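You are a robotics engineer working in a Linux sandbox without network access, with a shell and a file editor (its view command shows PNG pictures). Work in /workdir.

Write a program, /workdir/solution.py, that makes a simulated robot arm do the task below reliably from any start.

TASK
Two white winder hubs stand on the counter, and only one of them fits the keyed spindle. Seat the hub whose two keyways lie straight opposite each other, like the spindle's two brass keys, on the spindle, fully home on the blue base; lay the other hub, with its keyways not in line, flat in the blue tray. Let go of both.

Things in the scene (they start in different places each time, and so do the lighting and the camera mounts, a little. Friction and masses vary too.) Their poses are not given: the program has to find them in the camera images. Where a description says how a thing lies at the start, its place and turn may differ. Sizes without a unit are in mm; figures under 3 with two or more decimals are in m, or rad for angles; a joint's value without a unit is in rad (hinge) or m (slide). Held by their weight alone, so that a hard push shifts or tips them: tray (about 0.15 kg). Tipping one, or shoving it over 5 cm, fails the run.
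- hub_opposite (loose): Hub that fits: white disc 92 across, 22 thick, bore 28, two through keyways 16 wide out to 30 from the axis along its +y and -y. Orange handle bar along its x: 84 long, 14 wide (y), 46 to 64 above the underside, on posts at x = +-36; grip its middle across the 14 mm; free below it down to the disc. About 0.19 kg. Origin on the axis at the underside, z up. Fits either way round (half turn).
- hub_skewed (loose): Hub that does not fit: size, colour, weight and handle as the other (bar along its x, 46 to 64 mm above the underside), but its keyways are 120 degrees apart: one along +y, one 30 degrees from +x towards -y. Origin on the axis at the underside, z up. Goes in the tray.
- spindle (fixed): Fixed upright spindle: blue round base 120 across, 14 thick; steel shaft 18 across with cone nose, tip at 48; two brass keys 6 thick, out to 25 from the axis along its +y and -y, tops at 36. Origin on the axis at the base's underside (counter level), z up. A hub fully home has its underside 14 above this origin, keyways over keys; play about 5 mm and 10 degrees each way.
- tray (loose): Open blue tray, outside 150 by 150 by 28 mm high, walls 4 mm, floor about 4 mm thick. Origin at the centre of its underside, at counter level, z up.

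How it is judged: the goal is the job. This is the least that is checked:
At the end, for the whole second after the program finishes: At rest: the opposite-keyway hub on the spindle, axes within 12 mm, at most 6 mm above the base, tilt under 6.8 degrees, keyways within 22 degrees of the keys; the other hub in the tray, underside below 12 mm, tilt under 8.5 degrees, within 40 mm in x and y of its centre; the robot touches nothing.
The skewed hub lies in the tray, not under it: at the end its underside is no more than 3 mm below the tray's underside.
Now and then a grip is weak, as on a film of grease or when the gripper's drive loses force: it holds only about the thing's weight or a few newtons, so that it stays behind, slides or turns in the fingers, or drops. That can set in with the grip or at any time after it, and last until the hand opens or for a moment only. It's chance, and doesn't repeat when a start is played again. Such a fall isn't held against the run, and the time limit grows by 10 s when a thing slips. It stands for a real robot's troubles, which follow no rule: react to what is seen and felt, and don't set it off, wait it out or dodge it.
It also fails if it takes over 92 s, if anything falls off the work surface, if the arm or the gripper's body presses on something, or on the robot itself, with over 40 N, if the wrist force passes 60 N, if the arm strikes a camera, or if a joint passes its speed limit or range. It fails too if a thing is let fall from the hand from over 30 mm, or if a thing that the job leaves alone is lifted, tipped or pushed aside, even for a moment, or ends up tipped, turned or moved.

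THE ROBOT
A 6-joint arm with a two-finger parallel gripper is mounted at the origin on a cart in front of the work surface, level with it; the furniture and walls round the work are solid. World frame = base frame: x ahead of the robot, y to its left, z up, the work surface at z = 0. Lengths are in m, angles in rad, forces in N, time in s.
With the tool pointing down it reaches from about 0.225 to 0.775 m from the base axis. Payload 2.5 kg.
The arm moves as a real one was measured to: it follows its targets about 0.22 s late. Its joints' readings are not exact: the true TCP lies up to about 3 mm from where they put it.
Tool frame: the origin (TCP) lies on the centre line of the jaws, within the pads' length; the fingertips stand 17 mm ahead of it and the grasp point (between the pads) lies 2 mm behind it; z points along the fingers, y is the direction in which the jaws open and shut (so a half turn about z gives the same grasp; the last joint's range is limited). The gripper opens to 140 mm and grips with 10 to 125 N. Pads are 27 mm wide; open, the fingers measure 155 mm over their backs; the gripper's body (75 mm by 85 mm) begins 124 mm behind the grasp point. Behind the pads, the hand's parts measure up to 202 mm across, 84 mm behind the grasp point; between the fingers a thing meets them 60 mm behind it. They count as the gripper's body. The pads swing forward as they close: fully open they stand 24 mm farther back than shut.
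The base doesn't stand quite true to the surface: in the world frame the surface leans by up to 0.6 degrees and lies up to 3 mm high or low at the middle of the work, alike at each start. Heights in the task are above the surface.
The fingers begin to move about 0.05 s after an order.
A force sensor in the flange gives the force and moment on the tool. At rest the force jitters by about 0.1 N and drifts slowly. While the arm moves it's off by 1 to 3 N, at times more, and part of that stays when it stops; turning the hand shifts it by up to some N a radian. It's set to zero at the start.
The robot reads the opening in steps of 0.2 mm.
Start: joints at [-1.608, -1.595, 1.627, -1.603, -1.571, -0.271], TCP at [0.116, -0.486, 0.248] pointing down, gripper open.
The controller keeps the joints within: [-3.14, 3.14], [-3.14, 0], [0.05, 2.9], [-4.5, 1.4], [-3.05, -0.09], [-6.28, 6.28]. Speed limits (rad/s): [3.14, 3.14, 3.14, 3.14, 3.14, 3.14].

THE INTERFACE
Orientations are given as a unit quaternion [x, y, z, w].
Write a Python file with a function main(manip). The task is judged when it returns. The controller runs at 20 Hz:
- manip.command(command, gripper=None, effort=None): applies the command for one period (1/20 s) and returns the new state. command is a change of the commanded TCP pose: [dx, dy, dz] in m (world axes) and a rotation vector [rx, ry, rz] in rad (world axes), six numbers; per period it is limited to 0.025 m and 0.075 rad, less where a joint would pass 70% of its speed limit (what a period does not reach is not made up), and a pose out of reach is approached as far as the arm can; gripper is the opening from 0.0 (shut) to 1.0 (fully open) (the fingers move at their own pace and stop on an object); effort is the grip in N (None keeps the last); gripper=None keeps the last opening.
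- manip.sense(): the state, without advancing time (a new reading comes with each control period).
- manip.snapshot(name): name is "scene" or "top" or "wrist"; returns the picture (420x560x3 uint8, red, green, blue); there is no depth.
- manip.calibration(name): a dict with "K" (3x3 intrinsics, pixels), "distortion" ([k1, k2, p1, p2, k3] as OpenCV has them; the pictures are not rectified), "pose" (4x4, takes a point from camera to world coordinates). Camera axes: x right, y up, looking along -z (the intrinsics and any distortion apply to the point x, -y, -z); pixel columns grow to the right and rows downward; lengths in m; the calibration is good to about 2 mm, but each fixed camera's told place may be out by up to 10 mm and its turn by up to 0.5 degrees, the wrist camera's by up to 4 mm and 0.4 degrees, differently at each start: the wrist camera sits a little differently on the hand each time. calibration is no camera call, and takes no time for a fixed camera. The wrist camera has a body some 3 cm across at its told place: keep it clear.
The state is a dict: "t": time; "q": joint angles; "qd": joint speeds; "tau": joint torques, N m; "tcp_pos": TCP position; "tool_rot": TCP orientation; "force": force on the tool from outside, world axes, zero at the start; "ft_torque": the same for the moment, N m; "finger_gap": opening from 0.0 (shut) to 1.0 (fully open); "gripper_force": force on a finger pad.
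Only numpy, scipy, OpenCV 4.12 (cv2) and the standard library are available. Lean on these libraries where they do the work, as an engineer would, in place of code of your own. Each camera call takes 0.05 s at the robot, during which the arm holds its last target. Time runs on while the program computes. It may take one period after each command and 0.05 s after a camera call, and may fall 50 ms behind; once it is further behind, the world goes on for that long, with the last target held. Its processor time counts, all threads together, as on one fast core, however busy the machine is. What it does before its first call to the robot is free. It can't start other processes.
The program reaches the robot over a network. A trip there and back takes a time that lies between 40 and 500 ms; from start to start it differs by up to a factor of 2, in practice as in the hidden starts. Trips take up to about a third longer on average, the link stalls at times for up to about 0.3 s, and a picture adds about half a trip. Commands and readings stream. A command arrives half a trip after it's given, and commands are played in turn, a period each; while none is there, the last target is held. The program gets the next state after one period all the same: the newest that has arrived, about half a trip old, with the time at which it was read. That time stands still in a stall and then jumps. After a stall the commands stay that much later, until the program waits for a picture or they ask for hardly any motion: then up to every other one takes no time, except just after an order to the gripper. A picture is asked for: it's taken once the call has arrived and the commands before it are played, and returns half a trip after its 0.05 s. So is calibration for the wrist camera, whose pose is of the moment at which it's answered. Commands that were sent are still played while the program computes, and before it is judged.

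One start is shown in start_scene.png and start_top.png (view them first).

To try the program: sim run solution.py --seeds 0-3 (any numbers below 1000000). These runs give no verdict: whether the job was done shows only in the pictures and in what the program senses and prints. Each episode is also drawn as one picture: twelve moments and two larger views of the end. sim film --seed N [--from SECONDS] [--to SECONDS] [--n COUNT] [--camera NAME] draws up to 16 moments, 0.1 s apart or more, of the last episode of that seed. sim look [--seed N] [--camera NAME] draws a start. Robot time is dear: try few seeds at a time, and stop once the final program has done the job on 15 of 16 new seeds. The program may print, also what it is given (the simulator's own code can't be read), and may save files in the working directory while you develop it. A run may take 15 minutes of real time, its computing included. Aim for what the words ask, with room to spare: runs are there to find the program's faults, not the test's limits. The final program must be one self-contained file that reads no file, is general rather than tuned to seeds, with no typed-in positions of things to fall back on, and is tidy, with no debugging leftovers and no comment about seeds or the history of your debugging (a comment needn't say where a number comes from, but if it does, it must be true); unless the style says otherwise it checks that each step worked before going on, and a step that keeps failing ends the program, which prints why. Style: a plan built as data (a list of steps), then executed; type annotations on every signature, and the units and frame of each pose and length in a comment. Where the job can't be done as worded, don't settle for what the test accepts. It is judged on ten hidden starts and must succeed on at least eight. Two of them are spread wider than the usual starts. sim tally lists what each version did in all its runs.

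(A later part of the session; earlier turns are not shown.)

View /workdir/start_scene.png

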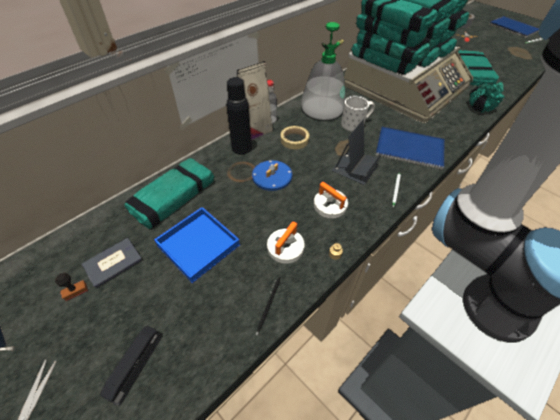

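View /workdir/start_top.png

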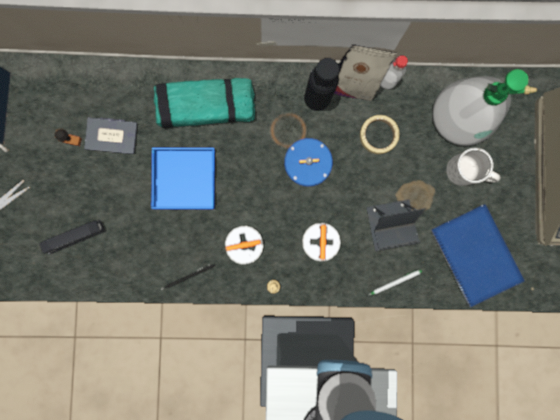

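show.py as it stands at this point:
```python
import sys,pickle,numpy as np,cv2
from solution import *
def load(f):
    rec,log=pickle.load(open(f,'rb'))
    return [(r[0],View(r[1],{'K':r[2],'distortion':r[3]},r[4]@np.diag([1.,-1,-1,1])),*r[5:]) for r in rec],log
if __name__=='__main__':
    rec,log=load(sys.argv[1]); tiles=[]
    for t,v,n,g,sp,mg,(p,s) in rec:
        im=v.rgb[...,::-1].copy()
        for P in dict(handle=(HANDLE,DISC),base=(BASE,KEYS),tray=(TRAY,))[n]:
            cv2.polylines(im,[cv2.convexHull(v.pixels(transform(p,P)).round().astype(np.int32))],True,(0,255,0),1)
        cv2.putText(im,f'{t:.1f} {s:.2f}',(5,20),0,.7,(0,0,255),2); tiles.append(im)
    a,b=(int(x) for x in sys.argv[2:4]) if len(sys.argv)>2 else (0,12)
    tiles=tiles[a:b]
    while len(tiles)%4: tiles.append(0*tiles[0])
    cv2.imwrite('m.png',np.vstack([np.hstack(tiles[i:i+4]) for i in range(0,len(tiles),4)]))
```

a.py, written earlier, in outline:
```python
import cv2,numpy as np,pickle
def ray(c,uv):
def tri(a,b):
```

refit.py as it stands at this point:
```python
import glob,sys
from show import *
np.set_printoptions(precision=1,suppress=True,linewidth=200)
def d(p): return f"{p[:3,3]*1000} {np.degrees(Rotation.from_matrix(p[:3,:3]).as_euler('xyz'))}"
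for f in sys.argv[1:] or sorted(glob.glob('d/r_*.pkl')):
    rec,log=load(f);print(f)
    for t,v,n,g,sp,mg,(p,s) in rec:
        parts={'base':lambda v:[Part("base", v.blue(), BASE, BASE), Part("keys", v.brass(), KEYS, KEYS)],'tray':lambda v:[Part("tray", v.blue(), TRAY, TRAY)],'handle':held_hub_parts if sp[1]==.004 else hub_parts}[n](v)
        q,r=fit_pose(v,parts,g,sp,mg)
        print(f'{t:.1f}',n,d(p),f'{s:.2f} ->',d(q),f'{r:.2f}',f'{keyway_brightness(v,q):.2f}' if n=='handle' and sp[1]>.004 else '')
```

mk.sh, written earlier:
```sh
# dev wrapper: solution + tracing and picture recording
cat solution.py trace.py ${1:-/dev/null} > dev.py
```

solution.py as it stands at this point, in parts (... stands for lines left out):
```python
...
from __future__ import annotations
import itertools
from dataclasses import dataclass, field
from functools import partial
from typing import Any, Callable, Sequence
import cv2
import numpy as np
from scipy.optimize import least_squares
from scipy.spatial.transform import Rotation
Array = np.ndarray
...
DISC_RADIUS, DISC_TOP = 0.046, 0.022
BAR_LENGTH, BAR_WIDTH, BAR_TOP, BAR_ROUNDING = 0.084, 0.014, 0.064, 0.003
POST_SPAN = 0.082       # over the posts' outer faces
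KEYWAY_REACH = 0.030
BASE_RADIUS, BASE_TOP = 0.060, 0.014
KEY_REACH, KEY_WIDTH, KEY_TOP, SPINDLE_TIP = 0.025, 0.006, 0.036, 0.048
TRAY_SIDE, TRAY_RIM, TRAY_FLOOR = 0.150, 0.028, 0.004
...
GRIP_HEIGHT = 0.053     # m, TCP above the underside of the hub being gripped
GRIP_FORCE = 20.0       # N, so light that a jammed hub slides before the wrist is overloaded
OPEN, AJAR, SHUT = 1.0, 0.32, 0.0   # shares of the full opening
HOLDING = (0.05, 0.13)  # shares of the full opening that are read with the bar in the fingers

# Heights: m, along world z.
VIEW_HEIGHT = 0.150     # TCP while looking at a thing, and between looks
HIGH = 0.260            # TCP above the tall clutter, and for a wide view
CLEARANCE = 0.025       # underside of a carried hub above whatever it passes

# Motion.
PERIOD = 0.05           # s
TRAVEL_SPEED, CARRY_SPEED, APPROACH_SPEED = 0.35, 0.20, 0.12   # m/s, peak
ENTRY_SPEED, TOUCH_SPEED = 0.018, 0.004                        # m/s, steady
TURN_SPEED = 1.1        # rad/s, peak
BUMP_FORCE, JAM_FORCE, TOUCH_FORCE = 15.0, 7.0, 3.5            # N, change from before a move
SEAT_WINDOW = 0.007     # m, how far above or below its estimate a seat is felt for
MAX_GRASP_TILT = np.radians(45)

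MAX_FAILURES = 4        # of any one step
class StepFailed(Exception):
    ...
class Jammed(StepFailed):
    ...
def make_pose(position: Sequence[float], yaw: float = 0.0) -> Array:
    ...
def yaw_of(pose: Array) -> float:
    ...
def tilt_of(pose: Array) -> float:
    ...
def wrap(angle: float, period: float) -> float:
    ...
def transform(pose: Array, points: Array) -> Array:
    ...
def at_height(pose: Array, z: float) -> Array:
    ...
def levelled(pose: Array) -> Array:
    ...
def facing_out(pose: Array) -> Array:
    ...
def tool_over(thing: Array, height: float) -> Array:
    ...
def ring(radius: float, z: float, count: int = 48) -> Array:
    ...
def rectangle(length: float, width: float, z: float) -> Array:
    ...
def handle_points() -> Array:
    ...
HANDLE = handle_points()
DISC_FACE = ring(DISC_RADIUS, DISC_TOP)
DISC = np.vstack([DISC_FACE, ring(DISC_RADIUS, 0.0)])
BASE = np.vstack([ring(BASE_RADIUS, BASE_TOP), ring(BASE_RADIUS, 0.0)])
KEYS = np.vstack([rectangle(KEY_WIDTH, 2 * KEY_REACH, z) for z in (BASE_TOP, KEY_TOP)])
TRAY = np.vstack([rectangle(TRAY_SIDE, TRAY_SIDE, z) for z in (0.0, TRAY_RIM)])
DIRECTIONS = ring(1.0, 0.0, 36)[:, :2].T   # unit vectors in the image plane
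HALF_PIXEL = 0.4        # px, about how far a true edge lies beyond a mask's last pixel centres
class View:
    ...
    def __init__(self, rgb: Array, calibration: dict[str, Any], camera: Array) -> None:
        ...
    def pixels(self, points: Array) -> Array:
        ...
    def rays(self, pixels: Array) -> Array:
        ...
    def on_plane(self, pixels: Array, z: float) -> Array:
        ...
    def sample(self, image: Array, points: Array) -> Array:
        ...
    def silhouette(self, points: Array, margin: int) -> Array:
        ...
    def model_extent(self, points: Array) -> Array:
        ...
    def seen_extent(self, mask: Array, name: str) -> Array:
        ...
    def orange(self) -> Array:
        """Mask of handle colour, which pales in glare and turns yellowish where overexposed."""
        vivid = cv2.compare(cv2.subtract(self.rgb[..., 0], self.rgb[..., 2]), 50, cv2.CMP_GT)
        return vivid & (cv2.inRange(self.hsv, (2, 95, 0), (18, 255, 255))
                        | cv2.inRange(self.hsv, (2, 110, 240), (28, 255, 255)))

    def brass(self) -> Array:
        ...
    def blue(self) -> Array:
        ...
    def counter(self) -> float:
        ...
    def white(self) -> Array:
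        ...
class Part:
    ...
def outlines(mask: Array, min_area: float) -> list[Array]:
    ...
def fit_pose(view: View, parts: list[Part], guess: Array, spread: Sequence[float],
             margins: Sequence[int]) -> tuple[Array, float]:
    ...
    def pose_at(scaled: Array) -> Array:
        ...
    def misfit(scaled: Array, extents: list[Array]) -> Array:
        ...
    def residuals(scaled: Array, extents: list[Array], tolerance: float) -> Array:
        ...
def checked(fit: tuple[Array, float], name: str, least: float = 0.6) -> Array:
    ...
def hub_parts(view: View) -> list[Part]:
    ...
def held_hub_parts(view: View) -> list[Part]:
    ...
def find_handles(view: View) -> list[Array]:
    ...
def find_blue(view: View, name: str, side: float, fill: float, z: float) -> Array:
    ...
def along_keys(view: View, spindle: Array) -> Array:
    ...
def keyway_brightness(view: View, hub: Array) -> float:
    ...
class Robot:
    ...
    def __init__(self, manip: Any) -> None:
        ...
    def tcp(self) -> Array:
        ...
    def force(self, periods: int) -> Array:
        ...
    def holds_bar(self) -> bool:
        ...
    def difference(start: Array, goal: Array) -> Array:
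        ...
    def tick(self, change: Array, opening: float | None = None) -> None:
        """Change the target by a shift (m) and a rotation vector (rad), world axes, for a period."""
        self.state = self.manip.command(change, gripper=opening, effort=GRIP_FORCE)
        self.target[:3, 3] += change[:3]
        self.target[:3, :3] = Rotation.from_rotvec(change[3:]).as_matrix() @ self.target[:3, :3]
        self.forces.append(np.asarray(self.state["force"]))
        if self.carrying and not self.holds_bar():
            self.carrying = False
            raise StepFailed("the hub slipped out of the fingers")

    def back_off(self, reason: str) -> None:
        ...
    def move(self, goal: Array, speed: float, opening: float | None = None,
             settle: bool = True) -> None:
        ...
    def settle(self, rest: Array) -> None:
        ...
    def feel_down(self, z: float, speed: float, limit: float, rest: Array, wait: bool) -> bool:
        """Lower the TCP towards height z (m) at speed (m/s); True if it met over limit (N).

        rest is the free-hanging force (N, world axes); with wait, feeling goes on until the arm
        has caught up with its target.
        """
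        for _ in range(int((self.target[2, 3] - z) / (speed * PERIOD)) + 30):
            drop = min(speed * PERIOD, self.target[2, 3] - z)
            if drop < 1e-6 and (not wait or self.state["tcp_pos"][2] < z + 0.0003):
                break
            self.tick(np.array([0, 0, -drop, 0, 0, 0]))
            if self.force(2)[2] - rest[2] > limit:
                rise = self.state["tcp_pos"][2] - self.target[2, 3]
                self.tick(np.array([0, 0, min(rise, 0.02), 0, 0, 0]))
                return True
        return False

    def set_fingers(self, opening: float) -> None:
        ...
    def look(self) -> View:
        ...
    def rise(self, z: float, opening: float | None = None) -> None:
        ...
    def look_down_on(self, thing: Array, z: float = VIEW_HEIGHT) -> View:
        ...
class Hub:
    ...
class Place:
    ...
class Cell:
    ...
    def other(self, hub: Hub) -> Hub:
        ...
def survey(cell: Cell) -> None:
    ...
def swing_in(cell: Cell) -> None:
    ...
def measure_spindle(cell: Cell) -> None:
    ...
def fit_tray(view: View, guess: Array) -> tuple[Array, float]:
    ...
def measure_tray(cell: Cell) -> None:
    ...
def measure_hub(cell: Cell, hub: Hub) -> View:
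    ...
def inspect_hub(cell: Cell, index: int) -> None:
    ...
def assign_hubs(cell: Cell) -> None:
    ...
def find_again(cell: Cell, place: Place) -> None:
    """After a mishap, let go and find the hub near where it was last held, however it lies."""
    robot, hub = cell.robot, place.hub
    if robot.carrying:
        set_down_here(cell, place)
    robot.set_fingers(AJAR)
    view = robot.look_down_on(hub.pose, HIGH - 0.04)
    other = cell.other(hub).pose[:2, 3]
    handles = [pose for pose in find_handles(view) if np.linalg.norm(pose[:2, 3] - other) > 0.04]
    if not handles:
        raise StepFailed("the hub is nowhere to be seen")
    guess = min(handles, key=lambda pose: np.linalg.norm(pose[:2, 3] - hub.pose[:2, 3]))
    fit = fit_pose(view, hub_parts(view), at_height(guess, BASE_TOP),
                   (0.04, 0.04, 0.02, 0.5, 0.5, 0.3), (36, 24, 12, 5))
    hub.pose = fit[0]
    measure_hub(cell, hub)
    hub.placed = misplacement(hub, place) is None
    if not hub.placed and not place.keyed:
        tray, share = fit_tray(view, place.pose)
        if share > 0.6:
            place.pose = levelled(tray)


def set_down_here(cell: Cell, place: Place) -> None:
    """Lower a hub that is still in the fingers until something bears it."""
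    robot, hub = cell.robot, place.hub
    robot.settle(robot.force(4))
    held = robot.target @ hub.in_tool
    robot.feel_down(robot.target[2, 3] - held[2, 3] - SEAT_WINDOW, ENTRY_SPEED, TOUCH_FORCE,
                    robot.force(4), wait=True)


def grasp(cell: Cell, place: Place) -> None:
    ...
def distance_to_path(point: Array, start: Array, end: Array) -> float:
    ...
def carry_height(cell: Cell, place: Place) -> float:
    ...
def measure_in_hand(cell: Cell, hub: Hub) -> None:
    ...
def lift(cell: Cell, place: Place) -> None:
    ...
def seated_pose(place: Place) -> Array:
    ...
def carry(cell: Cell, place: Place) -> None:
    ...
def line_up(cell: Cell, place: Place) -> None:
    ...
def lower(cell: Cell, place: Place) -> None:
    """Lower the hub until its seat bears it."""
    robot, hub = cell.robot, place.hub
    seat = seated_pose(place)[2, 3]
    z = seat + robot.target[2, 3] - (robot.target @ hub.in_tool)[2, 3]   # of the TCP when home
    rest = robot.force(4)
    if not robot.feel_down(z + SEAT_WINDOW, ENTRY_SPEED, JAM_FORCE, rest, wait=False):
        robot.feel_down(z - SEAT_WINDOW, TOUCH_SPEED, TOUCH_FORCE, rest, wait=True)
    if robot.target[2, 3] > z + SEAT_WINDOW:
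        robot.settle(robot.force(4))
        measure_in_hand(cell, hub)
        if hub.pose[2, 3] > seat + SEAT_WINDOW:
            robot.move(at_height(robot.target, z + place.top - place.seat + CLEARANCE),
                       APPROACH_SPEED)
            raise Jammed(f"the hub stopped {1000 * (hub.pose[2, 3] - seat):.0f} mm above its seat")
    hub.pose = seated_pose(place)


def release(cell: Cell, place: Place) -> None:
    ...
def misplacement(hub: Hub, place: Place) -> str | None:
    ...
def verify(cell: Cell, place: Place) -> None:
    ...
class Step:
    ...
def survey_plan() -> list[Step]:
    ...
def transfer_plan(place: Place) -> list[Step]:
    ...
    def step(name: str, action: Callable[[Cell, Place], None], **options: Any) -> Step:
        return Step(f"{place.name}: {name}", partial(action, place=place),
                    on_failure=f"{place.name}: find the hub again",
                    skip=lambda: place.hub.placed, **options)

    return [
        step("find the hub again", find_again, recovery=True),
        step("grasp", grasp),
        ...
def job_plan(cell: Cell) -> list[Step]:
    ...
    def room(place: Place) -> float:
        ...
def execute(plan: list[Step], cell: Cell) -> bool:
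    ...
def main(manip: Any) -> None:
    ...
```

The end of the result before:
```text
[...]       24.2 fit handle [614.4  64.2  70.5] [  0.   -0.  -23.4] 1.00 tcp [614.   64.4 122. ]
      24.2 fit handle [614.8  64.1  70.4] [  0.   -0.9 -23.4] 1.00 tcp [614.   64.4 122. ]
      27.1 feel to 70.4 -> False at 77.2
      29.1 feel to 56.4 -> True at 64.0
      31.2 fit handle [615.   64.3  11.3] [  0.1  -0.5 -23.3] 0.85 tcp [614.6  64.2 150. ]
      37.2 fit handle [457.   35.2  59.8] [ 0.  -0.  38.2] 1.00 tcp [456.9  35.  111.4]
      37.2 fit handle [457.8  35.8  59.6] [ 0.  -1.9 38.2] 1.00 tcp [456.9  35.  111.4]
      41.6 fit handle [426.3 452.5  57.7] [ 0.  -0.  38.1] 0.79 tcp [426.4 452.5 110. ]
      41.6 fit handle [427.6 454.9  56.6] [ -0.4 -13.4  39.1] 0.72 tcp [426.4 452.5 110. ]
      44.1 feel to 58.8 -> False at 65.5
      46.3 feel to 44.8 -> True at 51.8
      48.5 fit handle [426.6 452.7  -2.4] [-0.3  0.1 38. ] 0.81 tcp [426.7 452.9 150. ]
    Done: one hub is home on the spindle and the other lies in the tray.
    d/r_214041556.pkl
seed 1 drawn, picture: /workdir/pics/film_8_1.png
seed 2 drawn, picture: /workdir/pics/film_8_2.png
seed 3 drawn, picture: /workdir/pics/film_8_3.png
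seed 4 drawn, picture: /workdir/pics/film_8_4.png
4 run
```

```bash
cd /workdir; cat > masks.py <<'E'
import glob,sys
from show import *
tiles=[]
for f in sys.argv[2:]:
    rec,log=load(f)
    for t,v,n,g,sp,mg,(p,s) in rec:
        if n=='handle' and s<float(sys.argv[1]) and sp[4]>.01:
            c=v.pixels(p[None,:3,3])[0].astype(int); im=v.rgb[...,::-1].copy(); m=np.zeros_like(im); m[v.white()>0]=255; m[v.orange()>0]=(0,128,255)
            for P in (HANDLE,DISC): cv2.polylines(m,[cv2.convexHull(v.pixels(transform(p,P)).round().astype(np.int32))],True,(0,200,0),1)
            cr=lambda a:cv2.resize(cv2.getRectSubPix(a,(220,240),(float(c[0]),float(c[1]+10))),None,fx=1.5,fy=1.5,interpolation=0)
            x=np.vstack([cr(im),cr(m)]); cv2.putText(x,f'{f[-8:-4]} {t:.1f} {s:.2f}',(5,20),0,.6,(0,0,255),2); tiles.append(x)
tiles=tiles[:12]
while len(tiles)%6: tiles.append(0*tiles[0])
cv2.imwrite('m.png',np.vstack([np.hstack(tiles[i:i+6]) for i in range(0,len(tiles),6)]))
E
python3 masks.py 0.91 d/r_2140*
```

View /workdir/m.png

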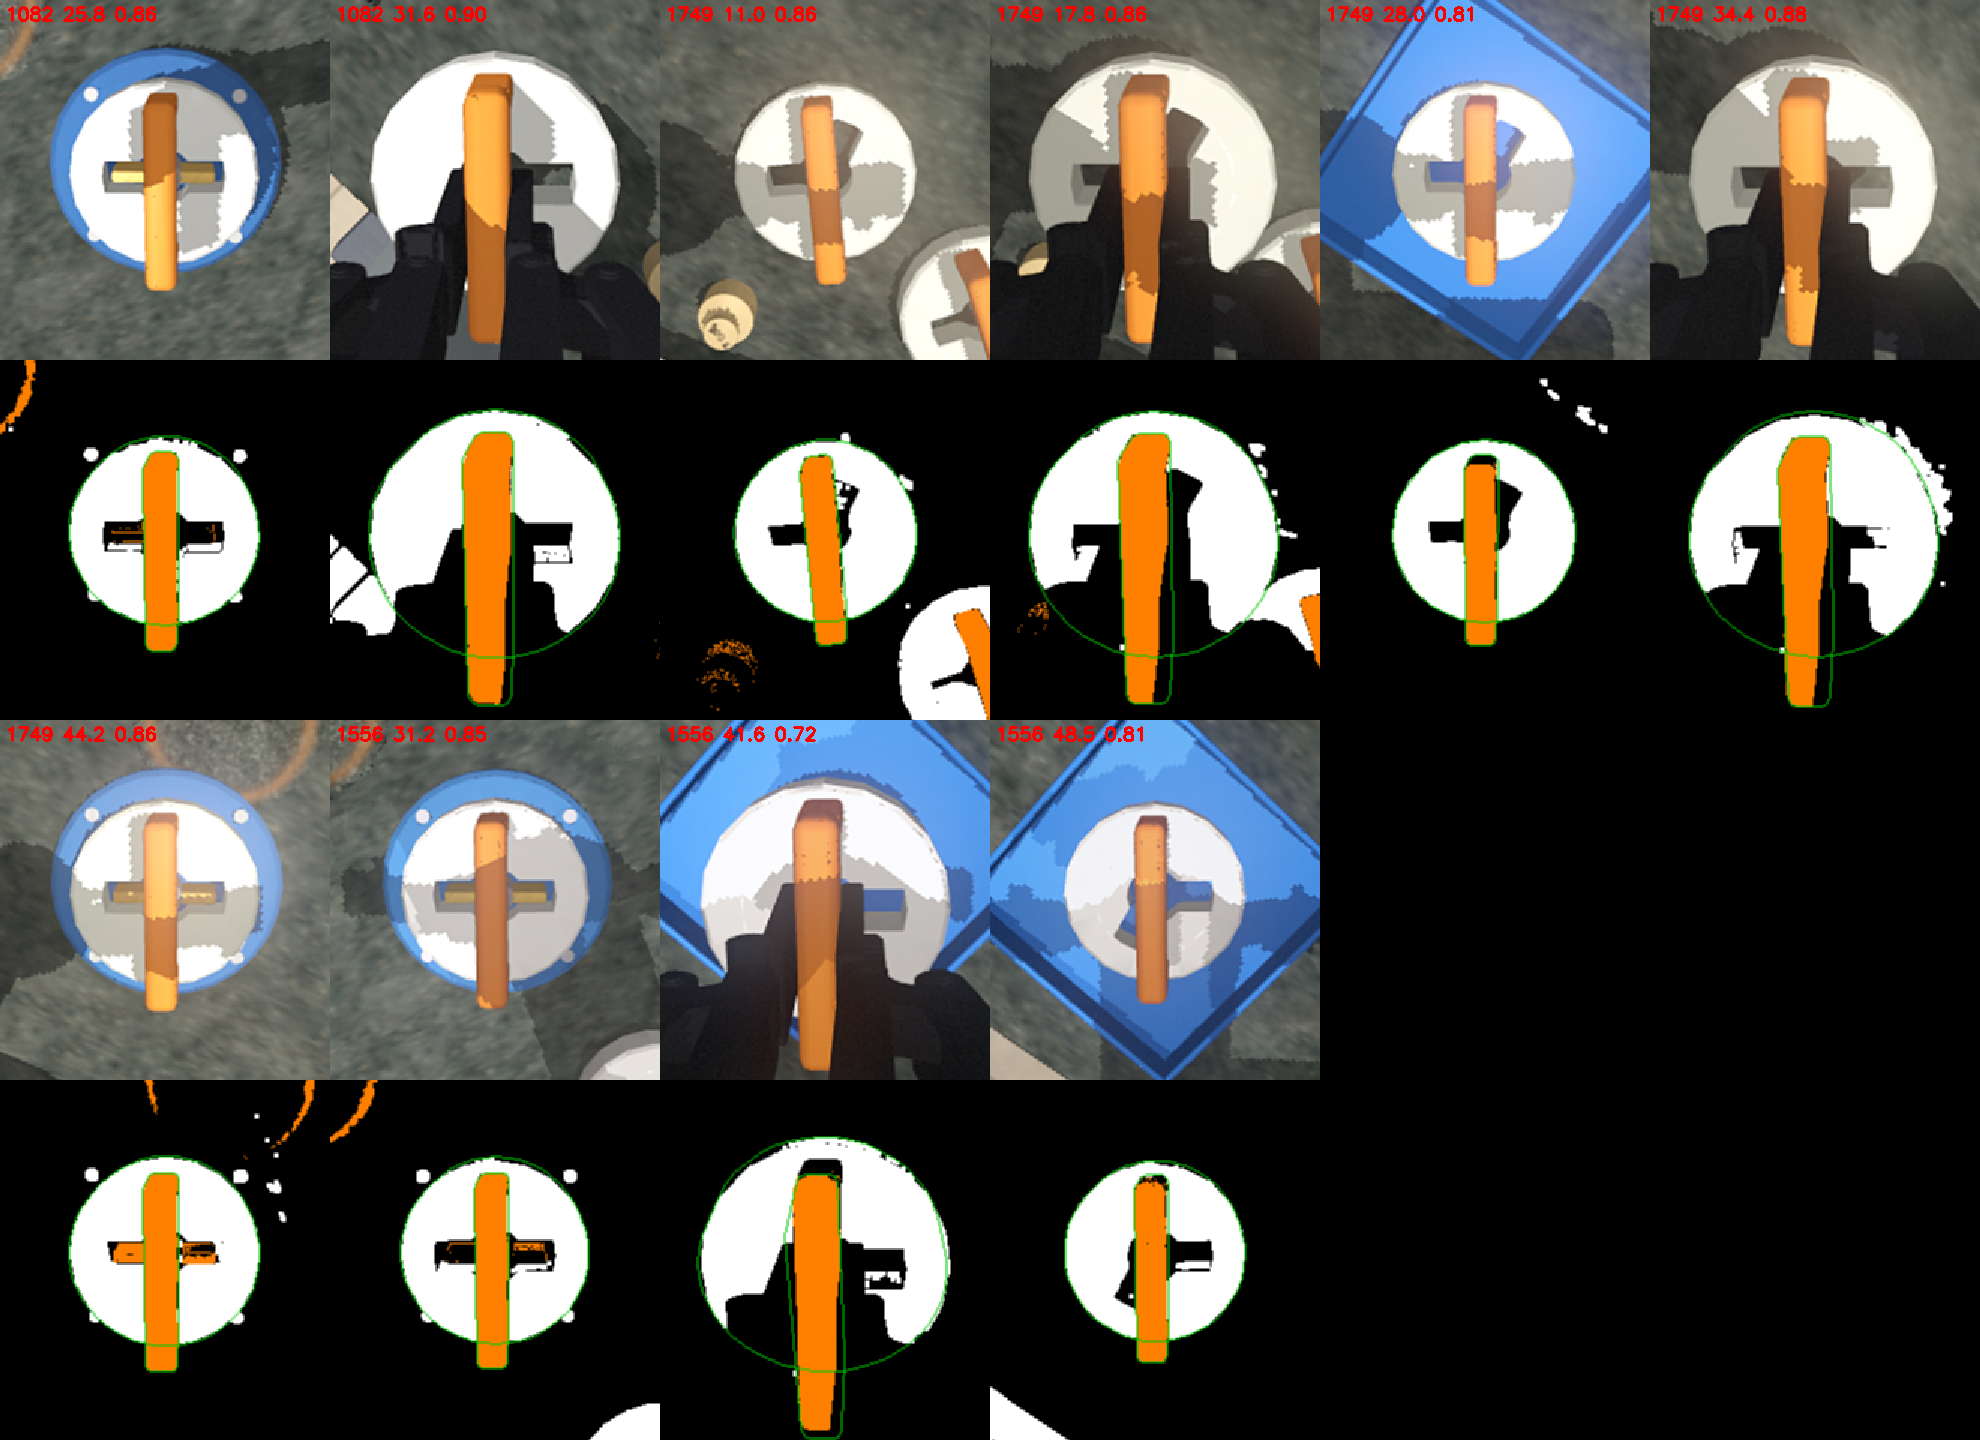

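```bash
cd /workdir; python3 - <<'E'
s=open('solution.py').read()
def rep(a,b):
    global s
    assert s.count(a)==1,a
    s=s.replace(a,b)
rep('''        """Mask of handle colour, which pales in glare and turns yellowish where overexposed."""
        vivid = cv2.compare(cv2.subtract(self.rgb[..., 0], self.rgb[..., 2]), 50, cv2.CMP_GT)
        return vivid & (cv2.inRange(self.hsv, (2, 95, 0), (18, 255, 255))
                        | cv2.inRange(self.hsv, (2, 110, 240), (28, 255, 255)))
''','''        """Mask of handle colour: yellowish where overexposed, dull red in the tray's glare."""
        red, green, blue = cv2.split(self.rgb.astype(np.int16))
        hue, saturation, value = cv2.split(self.hsv)
        plain = (red - blue > 50) & (saturation > 95) & (hue <= 18)
        overexposed = (value >= 240) & (saturation > 110) & (hue <= 28)
        dull = (red - green > 24) & ((hue <= 10) | (hue >= 155))
        return (plain | overexposed | dull).astype(np.uint8) * 255
''')
rep('''        if self.carrying and not self.holds_bar():
            self.carrying = False
            raise StepFailed("the hub slipped out of the fingers")
''','''        if self.carrying and self.state["finger_gap"] < HOLDING[0]:
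            self.carrying = False
            self.stop_descent()
            raise StepFailed("the hub slipped out of the fingers")

    def stop_descent(self) -> None:
        """Take back the part of a descent that has been commanded but not yet read."""
        lead = self.state["tcp_pos"][2] - self.target[2, 3]
        self.tick(np.array([0, 0, np.clip(lead, 0, 0.02), 0, 0, 0]))
''')
rep('''            if self.force(2)[2] - rest[2] > limit:
                rise = self.state["tcp_pos"][2] - self.target[2, 3]
                self.tick(np.array([0, 0, min(rise, 0.02), 0, 0, 0]))
''','''            if self.force(2)[2] - rest[2] > limit:
                self.stop_descent()
''')
rep('''    hub.pose = fit[0]
    measure_hub(cell, hub)
    hub.placed = misplacement(hub, place) is None
    if not hub.placed and not place.keyed:
        tray, share''','''    hub.pose = fit[0]
    if not place.keyed and np.linalg.norm((hub.pose - place.pose)[:2, 3]) < TRAY_SIDE:
        tray, share''')
rep('''ENTRY_SPEED, TOUCH_FORCE,
                    robot.force(4), wait=True)
''','''safe_speed(hub), JAM_FORCE,
                    robot.force(4), wait=True)


def safe_speed(hub: Hub) -> float:
    """Speed (m/s) of descent at which a stopped hub's disc would not slide up to the fingertips."""
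    room = hub.in_tool[2, 3] - FINGERTIPS - DISC_TOP
    return float(np.clip(room / REACTION_TIME, TOUCH_SPEED, ENTRY_SPEED))


def take_aim(cell: Cell, place: Place) -> None:
    """Measure the hub as it lies now; after a fall that may be where it belongs."""
    measure_hub(cell, place.hub)
    place.hub.placed = misplacement(place.hub, place) is None
''')
rep("z + SEAT_WINDOW, ENTRY_SPEED, JAM_FORCE","z + SEAT_WINDOW, safe_speed(hub), JAM_FORCE")
rep("# Hand.\n","# Hand.\nFINGERTIPS = 0.017      # m, ahead of the TCP\n")
rep("PERIOD = 0.05           # s\n","PERIOD = 0.05           # s\nREACTION_TIME = 0.7     # s, allowed from a touch until the arm has stopped\n")
rep('''        step("grasp", grasp),''','''        step("take aim", take_aim),
        step("grasp", grasp),''')
open('solution.py','w').write(s)
E
python3 refit.py | awk '{print}' | cut -c1-170 | grep -v ' 1.00 *$' | head -70
cat > inj.py <<'E'

# deliberate drops, once per hub, at a set distance from the place
_done=set(); _cell=[]
_ex=execute
def execute(plan,cell): _cell[:]=[cell]; return _ex(plan,cell)
_tk=Robot.tick; _open=[0]
def _t2(self,c,o=None):
    cell=_cell[0] if _cell else None
    if cell and self.carrying:
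        for pl,dist in ((cell.spindle,DS),(cell.tray,DT)):
            if pl.hub and pl.hub.in_tool is not None and not pl.hub.placed and pl.name not in _done:
                if np.linalg.norm((self.tcp()-pl.pose)[:2,3])<dist:
                    _done.add(pl.name); _open[0]=5; print('  DROP',pl.name,self.state['t'])
    if _open[0]>0:
        _open[0]-=1; o=0.15 if _open[0] else 0.0
    _tk(self,c,o)
Robot.tick=_t2
E
(echo "DS,DT=0.075,0.15"; cat inj.py) > i1.py; sh mk.sh i1.py; sim run dev.py --seeds 5-6
```

```text
d/r_213903194.pkl
5.8 base [647.6 114.9   1. ] [-0.   0.  27.5] 0.89 -> [647.5 114.9   0.9] [-0.  0. 27.] 0.88 
11.0 handle [447.2 186.1   1.9] [-1.5  0.1 35.3] 0.65 -> [446.7 186.1   1. ] [-0.6 -0.7 34.5] 0.88 2.03
12.8 handle [419.2  71.5  -0.2] [-0.5 -0.2 48.3] 1.00 -> [419.7  72.1   1.6] [-0.6 -0.5 48.3] 1.00 1.18
17.7 handle [445.3 190.4  55.2] [ -0.1 -12.   35.8] 0.68 -> [445.9 188.2  62.1] [-0.2 -0.5 35.7] 0.82 
d/r_213915344.pkl
5.9 base [613.   34.5   1.7] [  0.    0.  -27.2] 0.93 -> [613.   34.5   1.8] [  0.    0.  -27.1] 0.93 
10.8 handle [548.2 221.2   0.2] [ 0.3 -0.6 46.9] 1.00 -> [548.6 221.4   1.2] [ 0.1 -0.8 46.8] 1.00 2.71
13.9 handle [405.8 138.9   1.2] [  0.6  -0.1 -40.3] 0.99 -> [405.9 138.8   1.5] [  0.6  -0.4 -40.2] 0.99 0.82
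30.6 handle [545.7 422.7   2.4] [ 0.   0.2 46.7] 0.99 -> [546.1 423.    3.5] [-0.  -0.2 46.9] 0.99 3.04
47.4 handle [613.   35.4  15.3] [  0.6  -0.3 -27.1] 0.86 -> [613.4  34.8  17.2] [  0.2  -0.6 -26.9] 0.88 1.58
d/r_214031082.pkl
5.8 base [618.8  52.7  -0.4] [ -0.    0.  -22.4] 0.89 -> [618.8  52.7  -0.4] [ -0.    0.  -22.4] 0.89 
10.1 handle [378.8 236.   -1.4] [-0.4 -0.8 45.4] 0.99 -> [378.8 236.   -1.4] [-0.4 -0.8 45.4] 0.99 3.42
12.6 handle [486.  148.5   0.4] [ -0.1  -0.8 -19.6] 0.99 -> [486.  148.5   0.5] [ -0.1  -0.8 -19.6] 0.99 0.57
25.8 handle [619.   52.3  15. ] [ -0.2  -0.9 -22.4] 0.86 -> [619.1  52.2  15.1] [ -0.2  -0.9 -22.5] 0.86 1.31
31.6 handle [379.6 235.8  64. ] [ 0.   0.  45.2] 0.90 -> [379.6 235.8  64. ] [ 0.   0.  45.2] 0.90 
31.6 handle [379.5 235.7  64.1] [ 0.2  0.2 45.3] 0.90 -> [379.5 235.7  64.1] [ 0.2  0.2 45.3] 0.90 
40.8 handle [532.5 356.2   2.4] [-0.7 -0.3 45.1] 0.99 -> [532.6 356.3   2.7] [-0.7 -0.5 45.1] 0.99 2.90
d/r_214031749.pkl
5.8 base [647.5 114.9   0.9] [-0.  0. 27.] 0.89 -> [647.5 114.9   0.9] [-0.  0. 27.] 0.89 
11.0 handle [447.  186.8   1. ] [-0.7 -0.7 34.4] 0.86 -> [447.  186.8   1. ] [-0.7 -0.7 34.4] 0.86 2.00
12.8 handle [419.5  72.7   1.4] [-0.4 -0.3 48.3] 1.00 -> [419.6  72.7   1.4] [-0.5 -0.4 48.2] 1.00 1.11
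17.8 handle [445.2 188.7  62.7] [-0.   0.  34.8] 0.85 -> [445.2 188.7  62.7] [-0.   0.  34.8] 0.85 
17.8 handle [445.1 188.6  62.8] [-0.1  0.3 34.9] 0.86 -> [445.1 188.6  62.8] [-0.1  0.3 34.9] 0.86 
28.0 handle [481.3 461.2   1.9] [-0.1 -0.2 34.5] 0.81 -> [481.8 461.4   3.3] [-0.2 -0.4 35. ] 1.00 2.05
34.4 handle [417.3  74.3  73.5] [-0.  -0.  48.6] 0.86 -> [417.3  74.3  73.5] [-0.  -0.  48.6] 0.86 
34.4 handle [418.1  75.   73.7] [-0.2 -2.  48.7] 0.88 -> [418.1  75.   73.6] [-0.2 -2.  48.7] 0.88 
37.4 handle [647.4 114.9  73.8] [-0.  -0.  27.1] 0.92 -> [647.4 115.   73.7] [-0.  -0.  27.1] 0.92 
37.4 handle [648.2 115.2  73.7] [-0.1 -1.7 27.1] 0.93 -> [648.2 115.2  73.7] [-0.1 -1.7 27.2] 0.93 
44.2 handle [647.7 115.1  15.9] [-0.3 -0.9 27. ] 0.86 -> [647.6 115.1  15.7] [-0.3 -0.9 27. ] 0.86 1.63
d/r_214040278.pkl
6.4 base [682.4  17.8   2.4] [0.  0.  5.1] 0.90 -> [682.4  17.8   2.4] [0.  0.  5.1] 0.90 
13.2 handle [412.1 289.8  -0. ] [ -0.2  -0.6 122.4] 0.99 -> [412.1 289.9   0.1] [ -0.2  -0.5 122.4] 0.99 1.65
17.4 handle [475.3 123.    2.2] [  0.4  -1.  -11.9] 1.00 -> [475.3 123.    2.2] [  0.4  -1.  -11.9] 1.00 0.49
32.0 handle [683.3  18.1  17.5] [-0.  -1.4  5.3] 0.92 -> [683.3  18.1  17.5] [-0.1 -1.4  5.3] 0.92 1.24
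49.4 handle [602.  382.2   4. ] [  0.1   0.7 122.4] 0.99 -> [601.9 382.3   4.3] [  0.2   0.4 122.5] 0.99 1.62
d/r_214041556.pkl
5.7 base [614.6  64.2  -2.2] [  0.    0.  -23.3] 0.90 -> [614.6  64.2  -2.2] [  0.    0.  -23.3] 0.90 
11.8 handle [535.5 202.3  -4.1] [-0.5 -0.4 92.6] 1.00 -> [535.5 202.8  -3. ] [-0.5 -0.4 92.6] 1.00 1.01
14.0 handle [457.   34.9  -4.2] [-0.3 -0.7 38. ] 0.99 -> [457.   34.9  -4.2] [-0.3 -0.7 38. ] 0.99 2.08
31.2 handle [615.   64.3  11.3] [  0.1  -0.5 -23.3] 0.85 -> [615.   64.2  11.5] [ -0.1  -0.5 -23.3] 0.85 1.35
48.5 handle [426.6 452.7  -2.4] [-0.3  0.1 38. ] 0.81 -> [427.2 453.1  -0.9] [-0.4 -0.4 38.4] 0.99 2.49
seed 5: ran (69.68 s)
  peaks (forces smoothed over 0.04 s; joint_speed as a share of its limit): {'wrist_N': 36.16, 'joint_speed': 0.32}
  printed:
      5.6 fit base [650.9  39.2  -1.1] [  0.    0.  -12.5] 0.83 tcp [645.1  39.6 150. ]
      8.3 fit tray [446.6 402.2  -2.9] [-0.  -0.  -7.4] 1.00 tcp [445.5 400.2 150. ]
      10.3 fit handle [547.8 189.1  -2. ] [-0.2 -1.1  0.2] 0.99 tcp [545.2 188.8 150. ]
      keyways 2.32
      11.8 fit handle [449.5 109.6  -2.8] [ -0.1  -0.8 -19.8] 1.00 tcp [445.2 111.9 150. ]
      keyways 0.55
      13.3 fit handle [547.8 189.3  -2.1] [-0.3 -1.   0.2] 0.99 tcp [547.8 189.  150. ]
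      17.7 fit handle [547.6 188.3  61.3] [ 0.  -0.   0.3] 1.00 tcp [547.6 189.3 112.9]
      17.7 fit handle [548.6 188.3  61.1] [-0.  -2.1  0.3] 1.00 tcp [547.6 189.3 112.9]
      DROP tray 18.8917
    19.4 s, tray: carry: the hub slipped out of the fingers
      21.5 fit handle [478.6 289.1  11.4] [-21.6   3.1 177.9] 0.83 tcp [469.3 355.3 220. ]
      21.5 fit tray [446.6 402.   -1.9] [-0.  -0.  -7.1] 1.00 tcp [469.3 355.3 220. ]
      22.9 fit handle [479.4 289.7  12.8] [21.2 -3.8 -2. ] 0.99 tcp [478.6 289.1 150. ]
      28.0 fit handle [477.7 277.5  61.5] [-0.   0.  -2.1] 1.00 tcp [477.  278.8 113.9]
      28.0 fit handle [477.5 277.4  61.6] [-0.2  0.5 -2. ] 1.00 tcp [477.  278.8 113.9]
      29.9 fit handle [446.5 401.9  60.9] [-0.   0.  -2.1] 1.00 tcp [445.8 403.3 113.3]
      29.9 fit handle [446.4 401.8  60.8] [-0.2  0.2 -2.1] 1.00 tcp [445.8 403.3 113.3]
      32.5 feel to 61.5 -> False at 67.2
      34.4 feel to 47.5 -> True at 55.4
      36.4 fit handle [446.9 402.2   1.1] [-0.1 -0.8 -2.3] 0.99 tcp [446.6 402.1 150. ]
      38.6 fit handle [449.9 109.4  -1.9] [  0.1  -0.9 -19.8] 0.99 tcp [449.5 109.6 150. ]
      43.1 fit handle [449.4 108.6  72.6] [  0.   -0.  -19.9] 1.00 tcp [449.8 109.4 124.8]
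      43.1 fit handle [450.2 108.3  72.4] [ -0.   -1.6 -19.9] 1.00 tcp [449.8 109.4 124.8]
      DROP spindle 44.4667
    47.8 s, spindle: carry: the arm did not reach its target
      48.3 feel to 45.2 -> True at 124.5
    52.3 s, spindle: find the hub again: the arm did not reach its target
      53.6 fit handle [538.5  68.5  -1.3] [ -0.3   1.3 170.6] 1.00 tcp [651.2  39.4 219.9]
      55.3 fit handle [539.3  68.7  -1.7] [-0.1 -0.8 -9.4] 0.99 tcp [538.5  68.5 150. ]
      59.9 fit handle [539.1  67.8  72.8] [ 0.  -0.  -9.3] 1.00 tcp [539.2  68.8 124.8]
      59.9 fit handle [539.9  67.7  72.6] [-0.  -1.6 -9.3] 1.00 tcp [539.2  68.8 124.8]
      61.7 fit handle [650.8  39.2  71.6] [  0.   -0.  -12.5] 1.00 tcp [651.   40.2 123.7]
      61.7 fit handle [651.4  39.1  71.4] [  0.   -1.4 -12.5] 1.00 tcp [651.   40.2 123.7]
      64.5 feel to 72.0 -> False at 77.7
      66.4 feel to 58.0 -> True at 66.1
      68.3 fit handle [651.6  39.3  13.3] [  0.1  -1.  -12.5] 0.86 tcp [650.9  39.2 150. ]
    Done: one hub is home on the spindle and the other lies in the tray.
    d/r_214193988.pkl
seed 6: ran (2.43 s)
  peaks (forces smoothed over 0.04 s; joint_speed as a share of its limit): {'wrist_N': 0.02, 'joint_speed': 0.0}
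  printed:
    0.0 s, survey from overhead: 1 of the 2 hubs found
    0.0 s, survey from overhead: 1 of the 2 hubs found
    0.0 s, survey from overhead: 1 of the 2 hubs found
    0.0 s, survey from overhead: 1 of the 2 hubs found
    Giving up: 'survey from overhead' failed 4 times, lastly as 1 of the 2 hubs found.
    d/r_214125684.pkl
seed 5 drawn, picture: /workdir/pics/film_10_5.png
2 run
```

```bash
cd /workdir; python3 - <<'E'
import pickle,numpy as np
np.set_printoptions(precision=1,suppress=True,linewidth=200)
rec,log=pickle.load(open('d/r_214193988.pkl','rb'))
for p,s in log:
    if 44.3<s['t']<46.3 or 47.6<s['t']<49.2 or 52<s['t']<52.5: print(round(s['t'],2),p*1000,s['tcp_pos']*1000,s['force'],round(s['finger_gap'],3),round(s['gripper_force'],1))
E
sim film --seed 5 --from 44.3 --to 53 --n 16
for s in $(seq 9 32); do sim look --seed $s --camera top; done | tail -1; ls pics
```

```text
44.31 [611.2  53.9 124.3] [552.5  74.3 124.9] [-2.8 -3.8 -0.7] 0.095 20.6
44.37 [618.3  51.4 124.2] [563.1  70.7 124.9] [-2.7 -3.7 -1.4] 0.095 20.6
44.41 [624.9  49.2 124.2] [570.5  68.1 124.8] [-3.  -4.2 -1.9] 0.095 20.6
44.47 [630.8  47.1 124.2] [580.7  64.6 124.8] [-3.1 -3.  -1.5] 0.095 20.6
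44.51 [636.1  45.3 124.2] [587.8  62.2 124.7] [-2.4 -3.  -2. ] 0.095 20.6
44.56 [640.6  43.7 124.1] [596.   59.3 124.6] [-1.7 -3.  -1.6] 0.095 20.6
44.61 [644.4  42.5 124.1] [603.8  56.6 124.6] [-1.7 -3.2 -1.2] 0.095 20.6
44.66 [647.3  41.4 124.1] [611.2  54.  124.5] [-1.9 -3.1 -0.6] 0.124 0.0
44.71 [649.5  40.7 124.1] [618.   51.7 124.5] [-1.1 -3.3  0.2] 0.149 0.0
44.77 [650.7  40.3 124.1] [625.3  49.2 124.4] [-1.5 -3.6  0. ] 0.149 0.0
44.81 [651.2  40.1 124.1] [629.9  47.5 124.4] [-1.9 -3.2  0.1] 0.149 0.0
44.86 [651.2  40.1 124.1] [634.9  45.8 124.3] [-1.9 -3.5 -0.1] 0.121 0.0
44.92 [651.2  40.1 124.1] [639.5  44.2 124.4] [-7.6 -2.1  8.6] 0.087 22.8
44.97 [651.2  40.1 124.1] [642.9  43.1 124.6] [-7.6 -1.6 10.6] 0.087 23.1
45.01 [651.2  40.1 124.1] [645.2  42.3 124.9] [-7.3 -2.  11.4] 0.087 23.2
45.06 [651.2  40.1 124.1] [647.3  41.6 125. ] [-7.1 -1.9 13.2] 0.087 23.4
45.11 [651.2  40.1 124.1] [648.7  41.2 125. ] [-6.4 -1.8 11.6] 0.087 23.3
45.17 [651.2  40.1 124.1] [649.7  40.8 125.1] [-6.  -2.  11.8] 0.087 23.2
45.21 [651.2  40.1 124.1] [650.2  40.6 125.1] [-6.2 -1.6 10.6] 0.087 23.1
45.26 [651.2  40.1 124.1] [650.6  40.5 125.1] [-6.6 -1.9 12.2] 0.087 23.3
45.32 [651.2  40.1 124.1] [650.9  40.4 125.1] [-6.3 -1.8 11.8] 0.087 23.3
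45.37 [651.2  40.1 124.1] [651.1  40.3 125.1] [-6.3 -1.6 11.7] 0.087 23.3
45.42 [651.2  40.1 124.1] [651.2  40.3 125.1] [-6.6 -1.7 11.8] 0.087 23.3
45.46 [651.2  40.1 124.1] [651.2  40.3 125.1] [-6.7 -1.4 11.8] 0.087 23.3
45.52 [651.2  40.1 124.1] [651.3  40.3 125.1] [-6.7 -1.8 11.9] 0.087 23.3
45.56 [651.2  40.1 124.1] [651.3  40.3 125.1] [-6.4 -1.5 11.8] 0.087 23.3
45.61 [651.2  40.1 124.1] [651.3  40.3 125.1] [-6.8 -1.7 12. ] 0.087 23.3
45.67 [651.2  40.1 124.1] [651.3  40.3 125.1] [-6.8 -1.9 11.9] 0.087 23.3
45.72 [651.2  40.1 124.1] [651.3  40.3 125.1] [-6.5 -1.7 12. ] 0.087 23.3
45.76 [651.2  40.1 124.1] [651.3  40.3 125.1] [-6.9 -1.8 11.6] 0.087 23.3
45.82 [651.2  40.1 124.1] [651.3  40.3 125.1] [-6.7 -2.1 12. ] 0.087 23.3
45.86 [651.2  40.1 124.1] [651.3  40.3 125.1] [-6.6 -1.7 11.8] 0.087 23.3
45.92 [651.2  40.1 124.1] [651.3  40.3 125.1] [-6.6 -1.8 11.8] 0.087 23.3
45.96 [651.2  40.1 124.1] [651.3  40.3 125.1] [-6.7 -2.  12. ] 0.087 23.3
46.02 [651.2  40.1 124.1] [651.3  40.3 125.1] [-6.6 -1.7 11.8] 0.087 23.3
46.06 [651.2  40.1 124.1] [651.3  40.3 125.1] [-6.8 -1.7 11.8] 0.087 23.3
46.11 [651.2  40.1 124.1] [651.3  40.3 125.1] [-6.7 -1.7 11.8] 0.087 23.3
46.16 [651.2  40.1 124.1] [651.3  40.3 125.1] [-6.5 -1.8 11.8] 0.087 23.3
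46.21 [651.2  40.1 124.1] [651.3  40.3 125.1] [-6.6 -1.7 11.6] 0.087 23.3
46.27 [651.2  40.1 124.1] [651.3  40.3 125.1] [-6.5 -1.6 11.8] 0.087 23.3
47.61 [651.2  40.1 124.1] [651.3  40.3 125.1] [-6.8 -1.5 12. ] 0.087 23.3
47.66 [651.2  40.1 124.1] [651.3  40.3 125.1] [-6.6 -1.8 11.7] 0.087 23.3
47.71 [651.2  40.1 124.1] [651.3  40.3 125.1] [-6.6 -1.8 11.7] 0.087 23.3
47.76 [651.2  40.1 124.1] [651.3  40.3 125.1] [-6.8 -1.8 11.8] 0.087 23.3
47.81 [651.2  40.1 124.1] [651.3  40.3 125.1] [-6.7 -1.7 11.8] 0.087 23.3
47.86 [651.3  40.3 125.1] [651.3  40.3 125.1] [-6.8 -1.8 11.7] 0.087 23.3
47.91 [651.3  40.3 124.2] [651.3  40.3 125.1] [-6.6 -1.9 12.1] 0.087 23.3
47.97 [651.3  40.3 123.3] [651.3  40.3 125.1] [-6.8 -1.7 11.6] 0.087 23.3
48.01 [651.3  40.3 122.4] [651.3  40.3 125.1] [-6.7 -1.6 11.5] 0.087 23.3
48.06 [651.3  40.3 121.5] [651.3  40.3 125.1] [-6.5 -1.7 12.3] 0.087 23.3
48.11 [651.3  40.3 120.6] [651.4  40.2 125. ] [-6.2 -1.9 13.7] 0.087 23.5
48.17 [651.3  40.3 119.7] [651.6  40.2 124.9] [-6.7 -1.7 17.8] 0.087 23.8
48.21 [651.3  40.3 118.8] [651.7  40.2 124.7] [-6.8 -2.  21.2] 0.087 24.1
48.26 [651.3  40.3 124.7] [652.   40.1 124.5] [-6.4 -2.1 26.2] 0.087 24.6
48.32 [651.3  40.3 124.7] [652.3  40.1 124.3] [-7.2 -2.5 32.1] 0.087 25.0
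48.36 [651.3  40.3 124.7] [652.6  40.  124. ] [-7.1 -2.8 35.7] 0.087 25.4
48.41 [651.3  40.3 124.7] [652.9  40.  123.8] [-5.6 -2.7 38.9] 0.087 25.8
48.46 [651.3  40.3 124.7] [652.5  40.  123.6] [-2.8 -3.2  0.5] 0.117 0.0
48.52 [651.3  40.3 124.7] [651.3  40.1 122. ] [-2.8 -3.7 -0.5] 0.218 0.0
48.56 [651.3  40.3 124.7] [651.1  40.1 122.1] [-2.8 -3.5  0. ] 0.292 0.0
48.61 [651.3  40.3 124.7] [651.2  40.1 122.5] [-2.7 -3.1  0.5] 0.319 0.0
48.66 [651.3  40.3 126. ] [651.2  40.1 122.9] [-2.9 -3.2  0.2] 0.32 0.0
48.71 [651.3  40.3 129.5] [651.2  40.1 123.2] [-2.6 -3.5  0.4] 0.32 0.0
48.76 [651.3  40.3 134.6] [651.2  40.1 123.4] [-2.5 -3.2  0.1] 0.32 0.0
48.82 [651.3  40.3 140.2] [651.2  40.1 123.5] [-2.6 -3.6  0.3] 0.32 0.0
48.86 [651.3  40.3 145.2] [651.1  40.1 123.8] [-2.6 -3.5  0. ] 0.32 0.0
48.91 [651.3  40.3 148.7] [651.1  40.1 124.6] [-2.9 -4.1 -0.6] 0.32 0.0
48.96 [651.3  40.3 150. ] [651.   40.1 126.3] [-2.3 -4.2 -0.7] 0.32 0.0
49.01 [651.3  40.2 153.5] [651.1  40.1 129. ] [-2.9 -3.2 -0.9] 0.32 0.0
49.06 [651.3  40.1 163.2] [651.1  40.1 132.6] [-2.3 -2.4 -0.7] 0.32 0.0
49.12 [651.3  39.9 177.2] [651.2  40.1 137.1] [-2.1 -3.1  0.1] 0.32 0.0
49.16 [651.2  39.7 192.8] [651.3  40.1 140.1] [-1.9 -2.6  0.6] 0.349 0.0
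52.02 [651.2  39.4 220. ] [651.   39.2 219. ] [-2.3 -3.5 -0. ] 1.0 0.0
52.07 [651.2  39.4 220. ] [651.   39.2 219. ] [-2.7 -3.7  0.1] 1.0 0.0
52.12 [651.2  39.4 220. ] [651.   39.2 219. ] [-2.6 -3.6  0.1] 1.0 0.0
52.16 [651.2  39.4 220. ] [651.   39.2 219. ] [-2.4 -3.6  0.3] 1.0 0.0
52.21 [651.2  39.4 220. ] [651.   39.2 219. ] [-2.2 -3.7  0.3] 1.0 0.0
52.26 [651.2  39.4 220. ] [651.   39.2 219. ] [-2.5 -3.6 -0. ] 1.0 0.0
52.32 [651.2  39.4 220. ] [651.   39.2 219. ] [-2.4 -3.6  0.1] 1.0 0.0
52.36 [651.   39.2 219. ] [651.   39.2 219. ] [-2.5 -3.6  0.2] 1.0 0.0
52.42 [651.   39.2 219. ] [651.   39.2 219. ] [-2.3 -3.7  0.4] 1.0 0.0
52.46 [651.   39.2 219. ] [651.   39.2 219. ] [-2.8 -3.5  0. ] 1.0 0.0
picture: /workdir/pics/part_0_5.png
picture: /workdir/pics/look_34.png
film_10_5.png
film_2_2.png
film_4_0.png
film_4_1.png
film_8_1.png
film_8_2.png
film_8_3.png
film_8_4.png
look_1.png
look_10.png
look_11.png
look_12.png
look_13.png
look_14.png
look_15.png
look_16.png
look_17.png
look_18.png
look_19.png
look_2.png
look_20.png
look_21.png
look_22.png
look_23.png
look_24.png
look_25.png
look_26.png
look_27.png
look_28.png
look_29.png
look_3.png
look_30.png
look_31.png
look_32.png
look_33.png
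look_34.png
look_4.png
look_5.png
look_6.png
look_7.png
look_8.png
look_9.png
part_0_5.png
```

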